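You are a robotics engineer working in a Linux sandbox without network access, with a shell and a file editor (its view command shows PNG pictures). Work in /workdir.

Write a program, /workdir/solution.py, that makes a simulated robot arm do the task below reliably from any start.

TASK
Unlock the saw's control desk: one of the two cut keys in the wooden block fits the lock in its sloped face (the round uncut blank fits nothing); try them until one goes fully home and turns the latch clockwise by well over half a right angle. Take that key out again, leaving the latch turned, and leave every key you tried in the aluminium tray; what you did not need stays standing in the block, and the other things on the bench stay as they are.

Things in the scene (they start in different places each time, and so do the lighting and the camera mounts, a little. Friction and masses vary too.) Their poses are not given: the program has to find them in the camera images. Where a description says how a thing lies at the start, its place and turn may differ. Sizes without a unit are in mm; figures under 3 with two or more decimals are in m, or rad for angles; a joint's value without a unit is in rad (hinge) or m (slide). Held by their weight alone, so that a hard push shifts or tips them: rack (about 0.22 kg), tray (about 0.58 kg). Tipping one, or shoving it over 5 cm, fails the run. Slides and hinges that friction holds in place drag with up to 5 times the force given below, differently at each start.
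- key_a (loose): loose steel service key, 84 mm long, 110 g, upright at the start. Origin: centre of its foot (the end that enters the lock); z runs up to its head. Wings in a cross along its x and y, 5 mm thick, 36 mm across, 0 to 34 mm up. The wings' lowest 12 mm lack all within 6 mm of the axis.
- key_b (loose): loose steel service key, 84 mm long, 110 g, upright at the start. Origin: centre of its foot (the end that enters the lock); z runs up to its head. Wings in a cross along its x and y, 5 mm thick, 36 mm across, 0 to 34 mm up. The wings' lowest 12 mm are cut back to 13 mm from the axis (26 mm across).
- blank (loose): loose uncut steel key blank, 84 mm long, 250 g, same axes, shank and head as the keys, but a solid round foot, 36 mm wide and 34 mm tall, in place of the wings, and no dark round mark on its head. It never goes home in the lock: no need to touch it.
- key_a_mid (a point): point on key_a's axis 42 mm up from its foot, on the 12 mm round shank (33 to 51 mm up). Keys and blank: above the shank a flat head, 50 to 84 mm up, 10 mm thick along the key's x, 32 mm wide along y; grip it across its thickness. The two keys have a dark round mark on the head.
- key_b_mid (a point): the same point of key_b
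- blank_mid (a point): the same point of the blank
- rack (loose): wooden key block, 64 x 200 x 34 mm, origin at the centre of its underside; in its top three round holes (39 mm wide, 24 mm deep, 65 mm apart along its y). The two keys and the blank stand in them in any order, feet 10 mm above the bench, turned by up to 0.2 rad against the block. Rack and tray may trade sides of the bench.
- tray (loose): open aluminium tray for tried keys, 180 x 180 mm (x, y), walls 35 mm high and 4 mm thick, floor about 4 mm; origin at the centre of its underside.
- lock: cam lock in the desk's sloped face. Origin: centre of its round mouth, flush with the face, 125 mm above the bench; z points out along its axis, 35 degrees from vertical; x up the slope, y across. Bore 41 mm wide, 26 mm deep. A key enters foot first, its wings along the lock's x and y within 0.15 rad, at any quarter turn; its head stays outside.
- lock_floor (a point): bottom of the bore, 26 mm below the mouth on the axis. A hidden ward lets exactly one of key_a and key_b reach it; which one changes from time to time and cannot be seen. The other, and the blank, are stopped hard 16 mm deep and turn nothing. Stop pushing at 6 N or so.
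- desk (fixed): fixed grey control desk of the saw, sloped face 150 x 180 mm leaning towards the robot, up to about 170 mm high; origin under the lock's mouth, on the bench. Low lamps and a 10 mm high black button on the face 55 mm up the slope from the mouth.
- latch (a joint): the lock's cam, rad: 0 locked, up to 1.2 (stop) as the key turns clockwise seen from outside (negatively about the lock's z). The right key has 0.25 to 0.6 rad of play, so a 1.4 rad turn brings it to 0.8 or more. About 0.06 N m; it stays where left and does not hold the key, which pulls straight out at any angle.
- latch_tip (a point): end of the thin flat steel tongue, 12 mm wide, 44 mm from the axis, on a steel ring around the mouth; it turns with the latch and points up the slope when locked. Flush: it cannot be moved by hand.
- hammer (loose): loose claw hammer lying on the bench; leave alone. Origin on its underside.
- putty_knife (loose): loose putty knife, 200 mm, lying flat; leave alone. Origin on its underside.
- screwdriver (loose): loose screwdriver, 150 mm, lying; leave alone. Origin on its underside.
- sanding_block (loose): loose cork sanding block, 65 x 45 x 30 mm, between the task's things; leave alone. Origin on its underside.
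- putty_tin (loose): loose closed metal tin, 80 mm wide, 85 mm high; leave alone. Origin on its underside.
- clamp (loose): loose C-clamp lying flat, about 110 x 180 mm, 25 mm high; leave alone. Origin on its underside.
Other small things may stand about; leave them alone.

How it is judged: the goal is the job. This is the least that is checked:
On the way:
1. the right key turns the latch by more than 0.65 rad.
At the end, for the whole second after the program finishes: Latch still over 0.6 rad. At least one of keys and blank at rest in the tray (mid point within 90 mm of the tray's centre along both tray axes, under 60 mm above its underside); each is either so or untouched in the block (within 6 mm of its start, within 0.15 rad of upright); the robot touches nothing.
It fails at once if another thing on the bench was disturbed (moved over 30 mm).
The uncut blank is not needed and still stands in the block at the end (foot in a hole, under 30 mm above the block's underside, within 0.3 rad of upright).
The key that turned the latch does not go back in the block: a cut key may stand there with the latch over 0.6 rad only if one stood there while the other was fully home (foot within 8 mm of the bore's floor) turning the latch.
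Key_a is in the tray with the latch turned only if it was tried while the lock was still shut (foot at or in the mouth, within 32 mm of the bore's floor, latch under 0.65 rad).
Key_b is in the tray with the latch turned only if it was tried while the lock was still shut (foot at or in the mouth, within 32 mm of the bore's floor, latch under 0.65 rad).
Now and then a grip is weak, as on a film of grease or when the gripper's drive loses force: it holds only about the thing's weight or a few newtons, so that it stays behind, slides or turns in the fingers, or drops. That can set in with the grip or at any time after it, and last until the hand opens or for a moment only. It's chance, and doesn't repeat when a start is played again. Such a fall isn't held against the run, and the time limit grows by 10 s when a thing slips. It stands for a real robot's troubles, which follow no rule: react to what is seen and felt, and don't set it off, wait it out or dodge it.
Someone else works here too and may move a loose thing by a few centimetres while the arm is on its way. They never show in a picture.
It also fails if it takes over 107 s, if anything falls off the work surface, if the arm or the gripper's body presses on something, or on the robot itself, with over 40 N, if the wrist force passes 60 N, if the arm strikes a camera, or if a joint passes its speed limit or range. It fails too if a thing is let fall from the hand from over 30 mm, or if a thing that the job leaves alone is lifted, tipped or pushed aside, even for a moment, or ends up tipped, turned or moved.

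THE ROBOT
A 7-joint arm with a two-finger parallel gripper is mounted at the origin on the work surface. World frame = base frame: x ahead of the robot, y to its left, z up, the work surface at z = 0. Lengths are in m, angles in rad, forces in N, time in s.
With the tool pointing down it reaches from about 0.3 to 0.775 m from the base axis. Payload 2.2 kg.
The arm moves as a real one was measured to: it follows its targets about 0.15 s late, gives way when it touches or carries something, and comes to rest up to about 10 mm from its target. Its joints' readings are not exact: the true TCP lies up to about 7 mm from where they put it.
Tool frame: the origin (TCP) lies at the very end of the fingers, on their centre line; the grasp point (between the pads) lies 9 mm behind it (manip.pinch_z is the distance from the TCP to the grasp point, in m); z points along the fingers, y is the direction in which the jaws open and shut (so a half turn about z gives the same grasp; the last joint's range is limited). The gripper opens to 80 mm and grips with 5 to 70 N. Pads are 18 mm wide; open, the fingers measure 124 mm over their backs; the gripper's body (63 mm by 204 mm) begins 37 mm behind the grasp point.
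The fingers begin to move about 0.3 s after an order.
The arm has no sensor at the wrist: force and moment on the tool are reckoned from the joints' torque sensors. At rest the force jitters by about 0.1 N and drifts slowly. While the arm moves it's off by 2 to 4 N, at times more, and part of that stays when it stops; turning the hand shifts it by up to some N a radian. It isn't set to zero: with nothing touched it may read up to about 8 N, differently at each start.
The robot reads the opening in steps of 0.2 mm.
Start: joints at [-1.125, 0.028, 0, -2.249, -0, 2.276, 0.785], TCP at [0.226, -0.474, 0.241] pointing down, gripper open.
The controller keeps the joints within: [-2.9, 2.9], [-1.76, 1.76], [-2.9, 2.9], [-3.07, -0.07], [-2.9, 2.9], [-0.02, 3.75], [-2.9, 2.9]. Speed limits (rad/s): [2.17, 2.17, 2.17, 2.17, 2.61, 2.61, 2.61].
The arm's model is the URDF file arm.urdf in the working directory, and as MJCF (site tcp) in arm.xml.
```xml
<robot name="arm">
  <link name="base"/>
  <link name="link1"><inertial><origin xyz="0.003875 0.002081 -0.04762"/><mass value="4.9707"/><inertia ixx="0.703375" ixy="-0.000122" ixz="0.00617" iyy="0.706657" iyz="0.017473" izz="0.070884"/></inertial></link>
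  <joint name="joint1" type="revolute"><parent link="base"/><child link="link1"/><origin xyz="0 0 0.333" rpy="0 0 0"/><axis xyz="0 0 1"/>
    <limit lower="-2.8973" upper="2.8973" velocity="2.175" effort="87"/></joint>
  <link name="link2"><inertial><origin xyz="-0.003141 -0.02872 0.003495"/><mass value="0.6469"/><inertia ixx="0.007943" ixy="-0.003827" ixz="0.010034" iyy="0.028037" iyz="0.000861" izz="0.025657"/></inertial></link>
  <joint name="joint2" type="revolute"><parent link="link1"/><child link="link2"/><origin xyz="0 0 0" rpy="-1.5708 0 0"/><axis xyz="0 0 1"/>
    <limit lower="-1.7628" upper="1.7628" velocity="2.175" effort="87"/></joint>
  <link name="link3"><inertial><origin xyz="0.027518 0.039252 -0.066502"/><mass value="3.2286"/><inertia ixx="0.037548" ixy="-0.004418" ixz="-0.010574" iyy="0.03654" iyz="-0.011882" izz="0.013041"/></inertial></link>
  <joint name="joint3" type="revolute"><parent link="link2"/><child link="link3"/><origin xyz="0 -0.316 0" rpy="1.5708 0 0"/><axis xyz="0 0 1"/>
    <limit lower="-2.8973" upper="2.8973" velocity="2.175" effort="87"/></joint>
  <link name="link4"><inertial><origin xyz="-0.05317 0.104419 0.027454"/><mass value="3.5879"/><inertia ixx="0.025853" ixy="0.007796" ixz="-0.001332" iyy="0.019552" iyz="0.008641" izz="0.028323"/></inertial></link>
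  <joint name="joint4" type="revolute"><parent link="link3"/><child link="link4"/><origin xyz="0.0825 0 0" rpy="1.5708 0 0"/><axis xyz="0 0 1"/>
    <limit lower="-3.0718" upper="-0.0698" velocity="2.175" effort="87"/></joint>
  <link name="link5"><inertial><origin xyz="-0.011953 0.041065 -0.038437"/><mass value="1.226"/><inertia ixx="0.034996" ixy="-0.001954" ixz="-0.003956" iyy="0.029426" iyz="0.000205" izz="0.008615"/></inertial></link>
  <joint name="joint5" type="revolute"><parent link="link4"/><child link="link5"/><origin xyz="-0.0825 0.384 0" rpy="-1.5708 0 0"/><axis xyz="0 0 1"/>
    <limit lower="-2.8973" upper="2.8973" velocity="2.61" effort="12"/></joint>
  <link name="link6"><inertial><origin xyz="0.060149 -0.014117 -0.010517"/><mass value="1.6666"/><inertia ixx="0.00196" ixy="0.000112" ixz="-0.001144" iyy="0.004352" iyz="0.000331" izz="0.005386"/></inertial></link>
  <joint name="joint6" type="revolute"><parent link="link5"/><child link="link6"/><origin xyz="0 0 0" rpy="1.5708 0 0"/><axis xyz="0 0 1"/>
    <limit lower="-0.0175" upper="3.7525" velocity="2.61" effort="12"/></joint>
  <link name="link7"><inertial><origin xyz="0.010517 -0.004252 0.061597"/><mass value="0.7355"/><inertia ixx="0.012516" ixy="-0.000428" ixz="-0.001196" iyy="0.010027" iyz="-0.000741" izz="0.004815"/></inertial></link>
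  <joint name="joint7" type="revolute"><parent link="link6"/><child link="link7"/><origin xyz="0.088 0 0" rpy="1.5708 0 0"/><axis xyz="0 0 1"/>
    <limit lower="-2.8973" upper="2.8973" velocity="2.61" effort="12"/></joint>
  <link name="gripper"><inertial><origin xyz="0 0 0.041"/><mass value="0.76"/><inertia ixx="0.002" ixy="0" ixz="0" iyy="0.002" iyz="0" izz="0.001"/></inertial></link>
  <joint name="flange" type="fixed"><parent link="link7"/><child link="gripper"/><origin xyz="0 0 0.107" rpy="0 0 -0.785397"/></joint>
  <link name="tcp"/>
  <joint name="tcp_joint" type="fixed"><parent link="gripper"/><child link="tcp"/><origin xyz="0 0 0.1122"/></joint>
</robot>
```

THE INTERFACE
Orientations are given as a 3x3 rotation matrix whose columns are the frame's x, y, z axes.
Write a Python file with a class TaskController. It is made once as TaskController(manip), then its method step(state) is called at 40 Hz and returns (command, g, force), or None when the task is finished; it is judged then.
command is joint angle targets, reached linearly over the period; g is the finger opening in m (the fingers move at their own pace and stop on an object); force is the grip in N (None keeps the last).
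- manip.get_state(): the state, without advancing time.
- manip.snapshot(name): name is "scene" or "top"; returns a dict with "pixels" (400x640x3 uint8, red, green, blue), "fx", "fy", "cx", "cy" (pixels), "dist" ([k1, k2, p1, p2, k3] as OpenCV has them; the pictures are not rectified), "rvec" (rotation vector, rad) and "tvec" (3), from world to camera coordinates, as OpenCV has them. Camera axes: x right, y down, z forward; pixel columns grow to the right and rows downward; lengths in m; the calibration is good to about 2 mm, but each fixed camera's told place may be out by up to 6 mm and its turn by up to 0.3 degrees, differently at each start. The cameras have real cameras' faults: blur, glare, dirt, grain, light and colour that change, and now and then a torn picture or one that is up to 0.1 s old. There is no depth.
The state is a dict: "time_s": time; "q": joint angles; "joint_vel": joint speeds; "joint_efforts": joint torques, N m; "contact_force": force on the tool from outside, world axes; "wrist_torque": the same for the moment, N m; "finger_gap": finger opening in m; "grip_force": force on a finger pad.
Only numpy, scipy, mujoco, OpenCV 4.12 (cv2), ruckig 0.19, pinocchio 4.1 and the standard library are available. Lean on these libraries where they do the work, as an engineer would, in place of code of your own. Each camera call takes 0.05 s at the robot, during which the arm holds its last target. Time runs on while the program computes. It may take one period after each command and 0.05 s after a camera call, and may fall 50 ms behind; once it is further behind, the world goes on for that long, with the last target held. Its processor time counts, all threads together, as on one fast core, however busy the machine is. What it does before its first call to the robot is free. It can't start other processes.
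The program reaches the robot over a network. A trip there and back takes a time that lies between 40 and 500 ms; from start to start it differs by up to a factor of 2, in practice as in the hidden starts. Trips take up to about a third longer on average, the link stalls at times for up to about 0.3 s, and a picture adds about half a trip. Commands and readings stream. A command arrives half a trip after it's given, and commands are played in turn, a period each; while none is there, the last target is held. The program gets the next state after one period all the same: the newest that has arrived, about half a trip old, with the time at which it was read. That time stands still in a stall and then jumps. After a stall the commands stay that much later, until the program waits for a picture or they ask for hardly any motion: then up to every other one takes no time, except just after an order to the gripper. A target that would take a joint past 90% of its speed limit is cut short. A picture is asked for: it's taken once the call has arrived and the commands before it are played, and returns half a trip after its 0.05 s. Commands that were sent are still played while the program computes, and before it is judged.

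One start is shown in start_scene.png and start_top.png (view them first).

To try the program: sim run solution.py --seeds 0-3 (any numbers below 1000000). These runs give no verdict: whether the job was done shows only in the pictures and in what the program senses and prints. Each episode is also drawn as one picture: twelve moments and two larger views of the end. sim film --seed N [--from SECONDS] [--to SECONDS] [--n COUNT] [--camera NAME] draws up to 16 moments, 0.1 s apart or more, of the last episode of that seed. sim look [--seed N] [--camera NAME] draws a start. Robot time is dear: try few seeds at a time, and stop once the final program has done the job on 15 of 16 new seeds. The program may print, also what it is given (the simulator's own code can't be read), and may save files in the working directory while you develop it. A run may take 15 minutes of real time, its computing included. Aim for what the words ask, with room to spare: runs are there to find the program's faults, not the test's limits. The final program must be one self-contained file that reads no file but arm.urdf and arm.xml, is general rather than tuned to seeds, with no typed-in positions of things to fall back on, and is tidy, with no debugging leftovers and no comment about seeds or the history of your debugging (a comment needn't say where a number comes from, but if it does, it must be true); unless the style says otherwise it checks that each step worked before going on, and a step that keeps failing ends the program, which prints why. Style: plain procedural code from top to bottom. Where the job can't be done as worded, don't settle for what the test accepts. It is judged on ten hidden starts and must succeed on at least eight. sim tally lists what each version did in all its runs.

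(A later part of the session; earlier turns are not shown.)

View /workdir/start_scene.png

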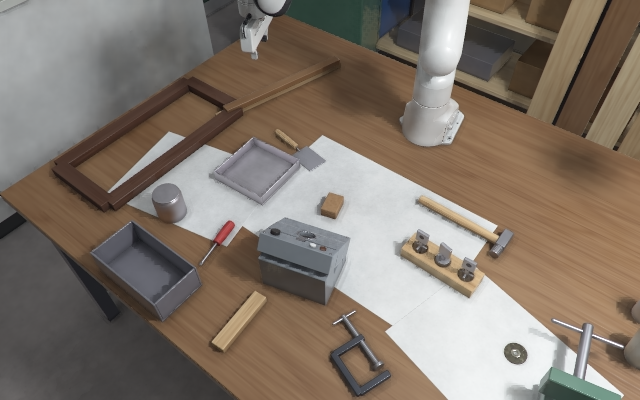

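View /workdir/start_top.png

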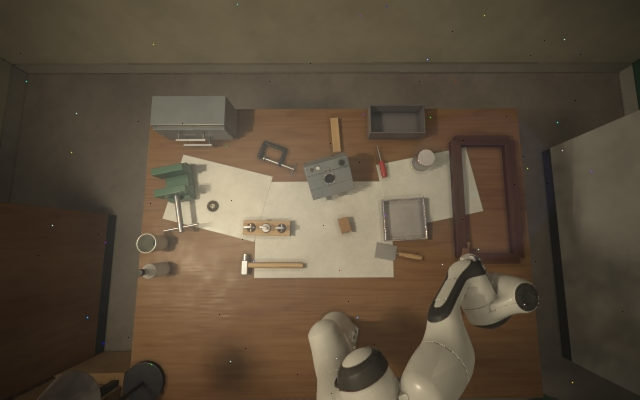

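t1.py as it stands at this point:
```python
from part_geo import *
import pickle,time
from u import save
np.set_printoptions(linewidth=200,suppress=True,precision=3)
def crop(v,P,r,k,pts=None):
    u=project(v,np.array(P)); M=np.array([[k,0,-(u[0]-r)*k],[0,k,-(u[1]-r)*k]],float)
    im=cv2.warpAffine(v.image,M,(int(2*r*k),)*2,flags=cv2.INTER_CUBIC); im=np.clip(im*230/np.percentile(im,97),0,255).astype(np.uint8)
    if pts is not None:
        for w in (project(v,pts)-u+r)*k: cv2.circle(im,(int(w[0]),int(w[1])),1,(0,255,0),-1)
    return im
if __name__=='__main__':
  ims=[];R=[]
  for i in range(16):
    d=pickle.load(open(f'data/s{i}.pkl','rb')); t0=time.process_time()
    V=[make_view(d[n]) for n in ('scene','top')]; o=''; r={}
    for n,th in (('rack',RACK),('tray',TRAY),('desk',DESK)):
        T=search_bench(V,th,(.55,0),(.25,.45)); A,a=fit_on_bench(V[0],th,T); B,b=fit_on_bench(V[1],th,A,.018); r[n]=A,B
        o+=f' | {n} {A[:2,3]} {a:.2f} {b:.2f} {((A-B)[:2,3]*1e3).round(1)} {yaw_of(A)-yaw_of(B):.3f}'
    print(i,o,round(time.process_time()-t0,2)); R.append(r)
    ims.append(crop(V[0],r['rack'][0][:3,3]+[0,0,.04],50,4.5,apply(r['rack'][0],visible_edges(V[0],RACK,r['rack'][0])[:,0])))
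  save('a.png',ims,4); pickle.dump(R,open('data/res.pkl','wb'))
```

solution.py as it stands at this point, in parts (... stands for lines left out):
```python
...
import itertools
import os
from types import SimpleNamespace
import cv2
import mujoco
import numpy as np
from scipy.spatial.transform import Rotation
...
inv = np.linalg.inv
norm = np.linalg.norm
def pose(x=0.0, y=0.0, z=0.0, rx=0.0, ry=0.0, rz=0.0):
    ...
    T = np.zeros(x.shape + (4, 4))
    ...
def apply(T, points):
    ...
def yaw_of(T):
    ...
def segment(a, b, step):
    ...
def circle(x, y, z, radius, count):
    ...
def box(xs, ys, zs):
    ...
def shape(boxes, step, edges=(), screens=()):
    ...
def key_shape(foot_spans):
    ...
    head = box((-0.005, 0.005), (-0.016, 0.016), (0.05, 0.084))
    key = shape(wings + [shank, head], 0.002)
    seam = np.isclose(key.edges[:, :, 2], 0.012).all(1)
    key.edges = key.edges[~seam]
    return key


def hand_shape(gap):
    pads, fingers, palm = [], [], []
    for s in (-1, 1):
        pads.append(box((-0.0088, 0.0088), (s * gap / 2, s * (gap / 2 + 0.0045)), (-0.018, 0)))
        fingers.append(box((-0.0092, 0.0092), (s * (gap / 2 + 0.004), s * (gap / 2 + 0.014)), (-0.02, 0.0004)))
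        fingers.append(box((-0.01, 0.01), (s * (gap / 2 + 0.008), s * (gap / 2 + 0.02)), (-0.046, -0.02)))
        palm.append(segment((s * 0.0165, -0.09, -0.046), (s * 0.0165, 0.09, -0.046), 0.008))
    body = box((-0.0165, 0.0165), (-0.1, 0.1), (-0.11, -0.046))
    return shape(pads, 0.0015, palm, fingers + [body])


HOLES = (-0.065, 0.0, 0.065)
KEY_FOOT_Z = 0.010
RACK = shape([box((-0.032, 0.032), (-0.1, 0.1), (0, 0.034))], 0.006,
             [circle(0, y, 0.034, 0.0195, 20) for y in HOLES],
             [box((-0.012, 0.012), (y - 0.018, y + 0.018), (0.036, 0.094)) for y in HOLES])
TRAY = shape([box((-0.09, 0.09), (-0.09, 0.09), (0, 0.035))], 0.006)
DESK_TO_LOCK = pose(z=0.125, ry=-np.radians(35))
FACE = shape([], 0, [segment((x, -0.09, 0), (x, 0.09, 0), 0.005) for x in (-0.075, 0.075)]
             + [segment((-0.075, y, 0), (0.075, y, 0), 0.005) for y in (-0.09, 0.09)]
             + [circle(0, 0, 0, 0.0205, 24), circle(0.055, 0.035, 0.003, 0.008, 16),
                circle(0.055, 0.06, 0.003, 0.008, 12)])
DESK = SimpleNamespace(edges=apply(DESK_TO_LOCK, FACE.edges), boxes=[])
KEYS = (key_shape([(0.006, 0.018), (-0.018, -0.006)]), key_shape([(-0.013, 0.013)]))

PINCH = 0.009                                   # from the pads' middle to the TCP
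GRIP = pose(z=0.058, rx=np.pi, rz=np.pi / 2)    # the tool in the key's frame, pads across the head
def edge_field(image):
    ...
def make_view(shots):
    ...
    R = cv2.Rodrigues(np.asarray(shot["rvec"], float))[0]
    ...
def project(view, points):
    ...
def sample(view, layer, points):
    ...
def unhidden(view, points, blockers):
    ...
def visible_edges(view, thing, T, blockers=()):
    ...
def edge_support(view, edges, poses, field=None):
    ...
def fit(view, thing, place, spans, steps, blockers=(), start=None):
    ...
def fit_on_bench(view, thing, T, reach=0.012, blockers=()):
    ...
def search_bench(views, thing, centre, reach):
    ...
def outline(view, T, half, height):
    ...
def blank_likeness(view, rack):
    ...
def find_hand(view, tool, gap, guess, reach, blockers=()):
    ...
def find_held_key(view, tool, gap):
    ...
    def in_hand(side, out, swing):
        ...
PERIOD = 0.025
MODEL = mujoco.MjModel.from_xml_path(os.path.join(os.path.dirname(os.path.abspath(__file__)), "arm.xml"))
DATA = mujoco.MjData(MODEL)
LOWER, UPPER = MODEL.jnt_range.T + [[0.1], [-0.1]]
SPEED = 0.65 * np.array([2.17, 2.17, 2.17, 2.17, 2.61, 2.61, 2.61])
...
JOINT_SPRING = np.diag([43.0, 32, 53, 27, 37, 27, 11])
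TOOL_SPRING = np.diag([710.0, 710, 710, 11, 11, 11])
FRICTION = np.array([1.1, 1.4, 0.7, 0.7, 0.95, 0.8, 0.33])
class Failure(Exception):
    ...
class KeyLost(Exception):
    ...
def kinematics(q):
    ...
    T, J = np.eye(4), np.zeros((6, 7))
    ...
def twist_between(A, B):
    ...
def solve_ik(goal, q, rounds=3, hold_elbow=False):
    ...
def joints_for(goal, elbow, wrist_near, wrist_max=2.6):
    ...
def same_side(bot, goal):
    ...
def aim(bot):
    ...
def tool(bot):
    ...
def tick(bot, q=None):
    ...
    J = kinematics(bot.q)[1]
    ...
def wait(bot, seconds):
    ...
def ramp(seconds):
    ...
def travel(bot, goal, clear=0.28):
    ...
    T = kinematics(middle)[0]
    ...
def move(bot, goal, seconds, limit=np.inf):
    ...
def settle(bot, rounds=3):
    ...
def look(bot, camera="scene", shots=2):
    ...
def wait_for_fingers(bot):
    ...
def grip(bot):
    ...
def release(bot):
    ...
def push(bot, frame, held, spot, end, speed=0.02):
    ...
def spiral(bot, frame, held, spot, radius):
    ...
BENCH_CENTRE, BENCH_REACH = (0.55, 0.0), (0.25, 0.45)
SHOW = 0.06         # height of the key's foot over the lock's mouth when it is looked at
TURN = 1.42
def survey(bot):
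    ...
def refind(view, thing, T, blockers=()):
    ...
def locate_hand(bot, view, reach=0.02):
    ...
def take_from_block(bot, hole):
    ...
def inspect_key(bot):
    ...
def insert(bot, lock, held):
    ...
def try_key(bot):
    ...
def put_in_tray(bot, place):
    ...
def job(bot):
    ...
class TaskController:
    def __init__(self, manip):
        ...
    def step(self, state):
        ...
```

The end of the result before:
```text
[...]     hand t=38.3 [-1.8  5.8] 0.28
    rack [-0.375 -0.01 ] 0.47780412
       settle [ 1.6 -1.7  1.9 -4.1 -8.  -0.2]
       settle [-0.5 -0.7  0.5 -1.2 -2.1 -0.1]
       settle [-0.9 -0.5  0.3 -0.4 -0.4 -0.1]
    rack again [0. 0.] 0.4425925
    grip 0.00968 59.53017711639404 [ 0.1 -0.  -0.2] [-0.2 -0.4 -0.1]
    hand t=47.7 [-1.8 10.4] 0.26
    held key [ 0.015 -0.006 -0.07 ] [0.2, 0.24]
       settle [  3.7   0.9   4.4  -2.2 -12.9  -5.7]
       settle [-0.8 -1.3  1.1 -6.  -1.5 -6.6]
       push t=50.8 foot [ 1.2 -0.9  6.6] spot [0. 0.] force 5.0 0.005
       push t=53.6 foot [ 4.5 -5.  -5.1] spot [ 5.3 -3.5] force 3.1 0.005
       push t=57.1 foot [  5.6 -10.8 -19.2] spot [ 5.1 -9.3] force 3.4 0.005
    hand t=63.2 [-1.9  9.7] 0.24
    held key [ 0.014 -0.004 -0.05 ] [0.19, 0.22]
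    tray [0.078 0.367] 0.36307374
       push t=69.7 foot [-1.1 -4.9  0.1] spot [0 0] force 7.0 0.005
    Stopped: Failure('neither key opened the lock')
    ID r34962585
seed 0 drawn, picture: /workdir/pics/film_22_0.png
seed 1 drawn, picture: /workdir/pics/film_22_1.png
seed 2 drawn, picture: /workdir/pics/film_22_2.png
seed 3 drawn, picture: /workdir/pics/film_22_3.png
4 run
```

```bash
cd /workdir; cat > t7.py <<'E'
from solution import *
from t1 import crop,save,pickle
import sys
def pics(i,name,cam='scene'):
    d=pickle.load(open(f'data/run{i}.pkl','rb')); P=[p for p in d['pics'] if p[1]==name and p[0]==cam]; out=[]
    for p in P:
        if out and norm(out[-1][1]['q']-p[3]['q'])<.01 and p[3]['time_s']-out[-1][1]['time_s']<1: out[-1][0].append(p[2])
        else: out.append([[p[2]],p[3]])
    return d,[(make_view(a),b) for a,b in out]
if __name__=='__main__':
  ims=[]
  for i in range(4):
    d,A=pics(i,'take_from_block'); _,B=pics(i,'inspect_key'); sh=np.eye(4)
    for v,st in (A[0],B[0],B[2]):
        T=kinematics(st['q'])[0]; g=st['finger_gap']; s,_=find_hand(v,T,g,sh,.02)
        if g>.03: sh=s
        T=sh@T; H=hand_shape(g); pts=apply(T,visible_edges(v,H,T)[:,0])
        if g<.03: K=T@inv(GRIP); pts=np.vstack([pts,apply(K,visible_edges(v,KEYS[0],K,[(H,T)])[:,0])])
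        ims.append(crop(v,(T@pose(z=.015*(g<.03)))[:3,3],32,8,pts))
  save('a.png',ims,3)
E
python t7.py
```

View /workdir/a.png

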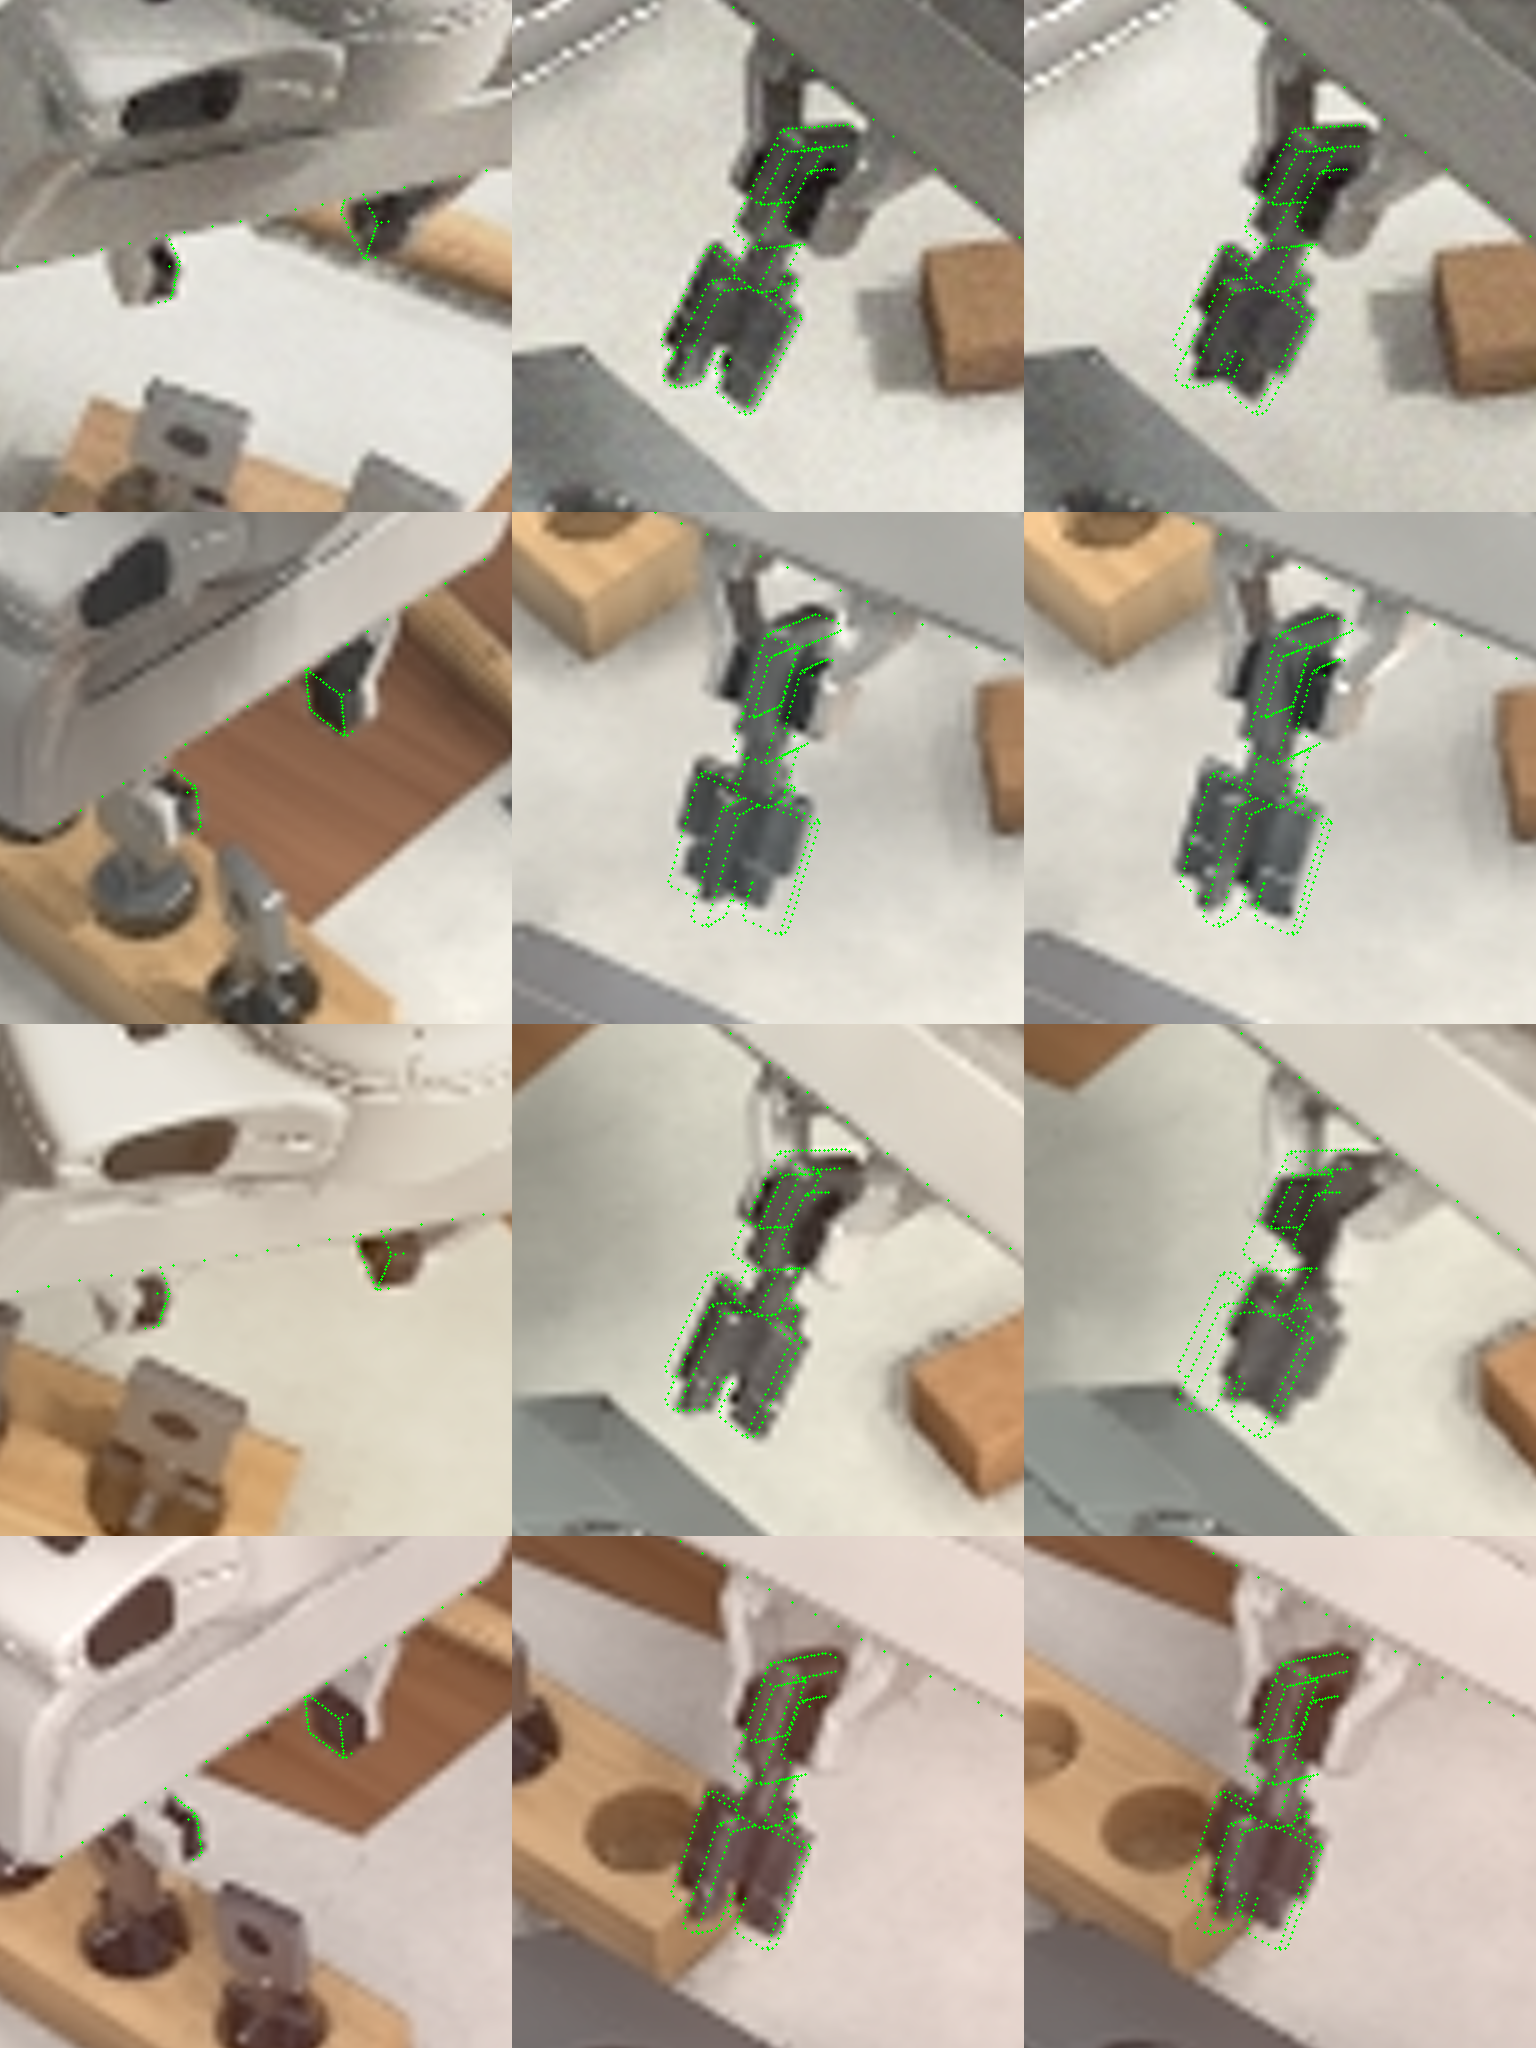

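```bash
cd /workdir; cat part_geo.py part_arm.py part_job.py > e2.py; cat >> e2.py <<'E'
import pickle
def job(bot):
    v=look(bot,shots=1); out=[]; P=np.array([.52,.05,.33]); d=v.eye-P; az=np.arctan2(d[1],d[0]); el=np.arctan2(d[2],norm(d[:2]))
    B=pose(*P,rz=az)@pose(ry=-el)@pose(rx=np.pi)
    yield from travel(bot,joints_for(pose(*P,rz=az)@pose(rx=np.pi),0,0))
    B=same_side(bot,B)
    for turn in (0,np.pi/2):
        for k in range(4):
            yield from move(bot,B@pose(.004*k,.0045*k,.0035*k,rz=turn),1.2 if k==0 else .2); yield from wait(bot,.45)
            x=bot.manip.snapshot('scene'); out.append((x,bot.manip.get_state()))
    pickle.dump(out,open('/workdir/data/e2.pkl','wb'))
E
sim run e2.py --seeds 3; cat > t8.py <<'E'
from t7 import *
D=pickle.load(open('data/e2.pkl','rb')); ims=[]
for n,S in enumerate((D[:4],D[4:])):
    A=[]
    for x,st in S:
        v=make_view([x]); T=kinematics(st['q'])[0]; u,z=np.meshgrid(np.arange(-.11,.11,.00025),np.arange(-.17,.015,.00025))
        A.append(sample(v,v.image,apply(pose(.001,.004)@T,np.stack([0*u,u,z] if n==0 else [u,0*u,z],-1))))
    im=np.clip(np.mean(A,0),0,255).astype(np.uint8)
    for k in range(0,880,40):
        for j in range(0,740,40): cv2.circle(im,(k,j),1,(0,255,0) if k!=440 and j!=680 else (255,0,0),-1)
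    ims.append(im)
save('a.png',ims,2); print(st['finger_gap'])
E
python t8.py
```

View /workdir/a.png

```text
seed 3: ran (12.38 s)
  peaks (forces smoothed over 0.04 s; joint_speed as a share of its limit): {'wrist_N': 3.17, 'joint_speed': 0.65}
seed 3 drawn, picture: /workdir/pics/film_23_3.png
1 run
0.060016
```

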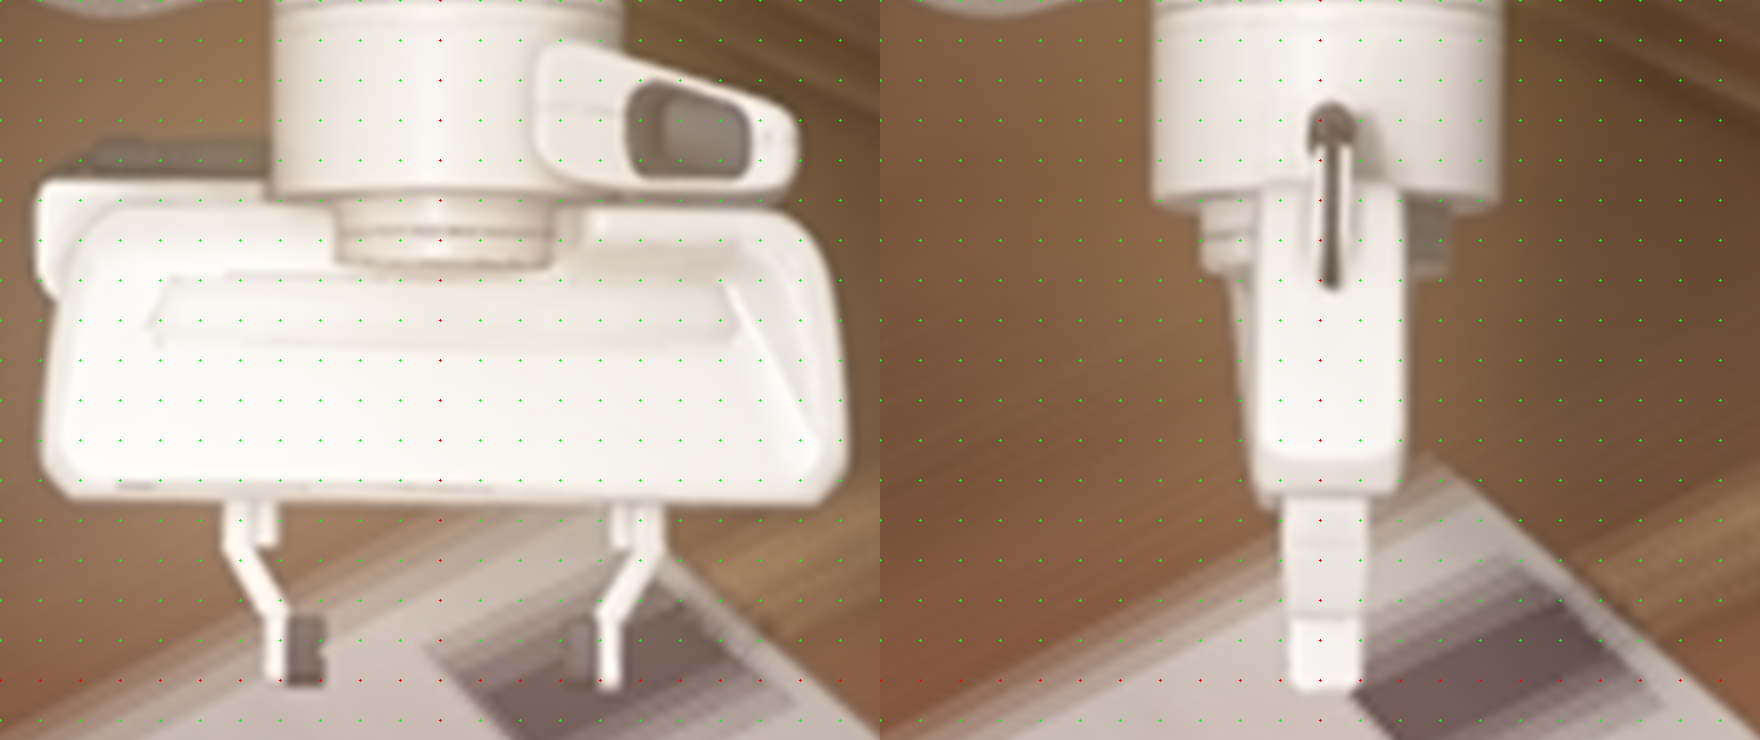

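```bash
cd /workdir; python - <<'E'
s=open('part_geo.py').read()
a=s.index('def hand_shape'); b=s.index('HOLES =')
s=s[:a]+'''def hand_shape(gap):
    blocks, edges, screens = [], [], [box((-0.017, 0.017), (-0.094, 0.094), (-0.11, -0.046))]
    for s in (-1, 1):
        def y(*depths):
            return [s * (gap / 2 + d) for d in depths]

        blocks += [box((-0.0088, 0.0088), y(0, 0.009), (-0.018, 0)),
                   box((-0.0088, 0.0088), y(0.009, 0.0145), (-0.018, 0))]
        screens += [box((-0.009, 0.009), y(0.011, 0.016), (-0.026, -0.018)),
                    box((-0.009, 0.009), y(0.016, 0.021), (-0.035, -0.026)),
                    box((-0.01, 0.01), y(0.012, 0.025), (-0.046, -0.035))]
        for x in (-1, 1):
            for low, high in (y(0.0145, 0.025), y(0.009, 0.0185)):
                edges.append(segment((x * 0.0092, low, -0.019), (x * 0.0105, high, -0.035), 0.002))
        edges += [segment((s * 0.017, -0.09, -0.046), (s * 0.017, 0.09, -0.046), 0.004),
                  segment((-0.015, s * 0.094, -0.046), (0.015, s * 0.094, -0.046), 0.003)]
    return shape(blocks, 0.002, edges, screens)


'''+s[b:]
open('part_geo.py','w').write(s)
E
cat part_geo.py part_arm.py part_job.py > solution.py; cat > t9.py <<'E'
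from t7 import *
ims=[]
for i in map(int,sys.argv[1:]):
    d,A=pics(i,'take_from_block'); _,B=pics(i,'inspect_key'); A=[a for a in A if kinematics(a[1]['q'])[0][2,3]>.12]; sh=np.eye(4)
    for n,(v,st) in enumerate(A+B):
        T=kinematics(st['q'])[0]; g=st['finger_gap']; H=hand_shape(g)
        bl=[(KEYS[0],sh@T@inv(GRIP))] if g<.03 else []
        s,sc=find_hand(v,T,g,np.eye(4),.024,bl)
        if n==0: sh=s
        G=np.array(list(itertools.product(*[np.arange(-.024,.0241,.001)]*2))); S=edge_support(v,visible_edges(v,H,s@T,bl),pose(*G.T)@T).mean(1); far=norm(G-s[:2,3],axis=1)>.006
        print(i,g.__round__(2),(s[:2,3]*1e3).round(1),'%.2f next %.2f'%(sc,S[far].max()),G[far][S[far].argmax()]*1e3,end=' ' if g<.03 else '\n')
        T=s@T; pts=apply(T,visible_edges(v,H,T,bl)[:,0])
        if g<.03: K=T@find_held_key(v,T,g)[0]; pts=np.vstack([pts,apply(K,visible_edges(v,KEYS[0],K,[(H,T)])[:,0])])
        if n<3: ims.append(crop(v,(T@pose(z=.015*(g<.03)))[:3,3],32,8,pts))
save('a.png',ims,3)
E
python t9.py 0 1 2 3
```

View /workdir/a.png

```text
0 0.06 [-12.2  -0.6] 0.27 next 0.21 [-19.   3.]
0 0.06 [-11.8  -0.9] 0.29 next 0.19 [-18.   4.]
0 0.01 [-11.6  -1.5] 0.32 next 0.19 [-13.  -8.] held key [ 0.005 -0.002 -0.09 ] [0.24, 0.21]
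0 0.01 [-11.6  -0.5] 0.33 next 0.18 [-13.  -7.] held key [ 0.004 -0.001 -0.07 ] [0.25, 0.2]
0 0.01 [-11.5  -1.5] 0.33 next 0.19 [-13.  -8.] held key [ 0.006 -0.001 -0.06 ] [0.22, 0.25]
0 0.01 [-11.8  -0.8] 0.32 next 0.19 [-13.  -7.] held key [ 0.005 -0.    -0.05 ] [0.21, 0.25]
1 0.06 [ 5.4 10.2] 0.30 next 0.23 [13. 10.]
1 0.06 [ 7.4 13.4] 0.38 next 0.24 [14. 13.]
1 0.01 [3.6 7.4] 0.26 next 0.16 [-3. 10.] held key [-0.002 -0.002  0.03 ] [0.21, 0.27]
1 0.01 [3.5 7.1] 0.28 next 0.18 [ 0. 12.] held key [-0.002 -0.001  0.03 ] [0.21, 0.26]
1 0.01 [3.8 7.4] 0.27 next 0.18 [-2. 10.] held key [ 0.002 -0.003  0.   ] [0.26, 0.21]
1 0.01 [3.4 6.6] 0.28 next 0.17 [-2. 10.] held key [ 0.007 -0.001 -0.12 ] [0.23, 0.19]
2 0.06 [-2.4  6.1] 0.28 next 0.20 [-9. 11.]
2 0.06 [-2.   8.6] 0.16 next 0.16 [-14.  16.]
2 0.01 [-3.4  8.1] 0.26 next 0.21 [ 2. 11.] held key [-0.003  0.002  0.08 ] [0.24, 0.21]
2 0.01 [-0.1  8.8] 0.27 next 0.19 [-5.  5.] held key [ 0.006 -0.001 -0.08 ] [0.24, 0.2]
2 0.01 [-1.8  9.5] 0.26 next 0.18 [-3. 16.] held key [ 0.015 -0.002 -0.11 ] [0.18, 0.22]
2 0.01 [-0.5 10.2] 0.27 next 0.20 [-6.  7.] held key [ 0.005 -0.016  0.05 ] [0.21, 0.2]
3 0.06 [2.1 4.9] 0.35 next 0.28 [-6.  5.]
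3 0.06 [2.9 6.2] 0.33 next 0.27 [-4.  7.]
3 0.01 [1.8 4.6] 0.30 next 0.25 [-3.  0.] held key [ 0.001 -0.004 -0.01 ] [0.25, 0.22]
3 0.01 [2.1 4.4] 0.30 next 0.25 [-3.  1.] held key [ 0.001 -0.004 -0.01 ] [0.22, 0.2]
3 0.01 [1.8 4.9] 0.30 next 0.26 [-2.  0.] held key [ 0.002 -0.004 -0.05 ] [0.2, 0.24]
3 0.01 [2.  4.2] 0.30 next 0.26 [-3.  0.] held key [ 0.    -0.003 -0.04 ] [0.2, 0.23]
```

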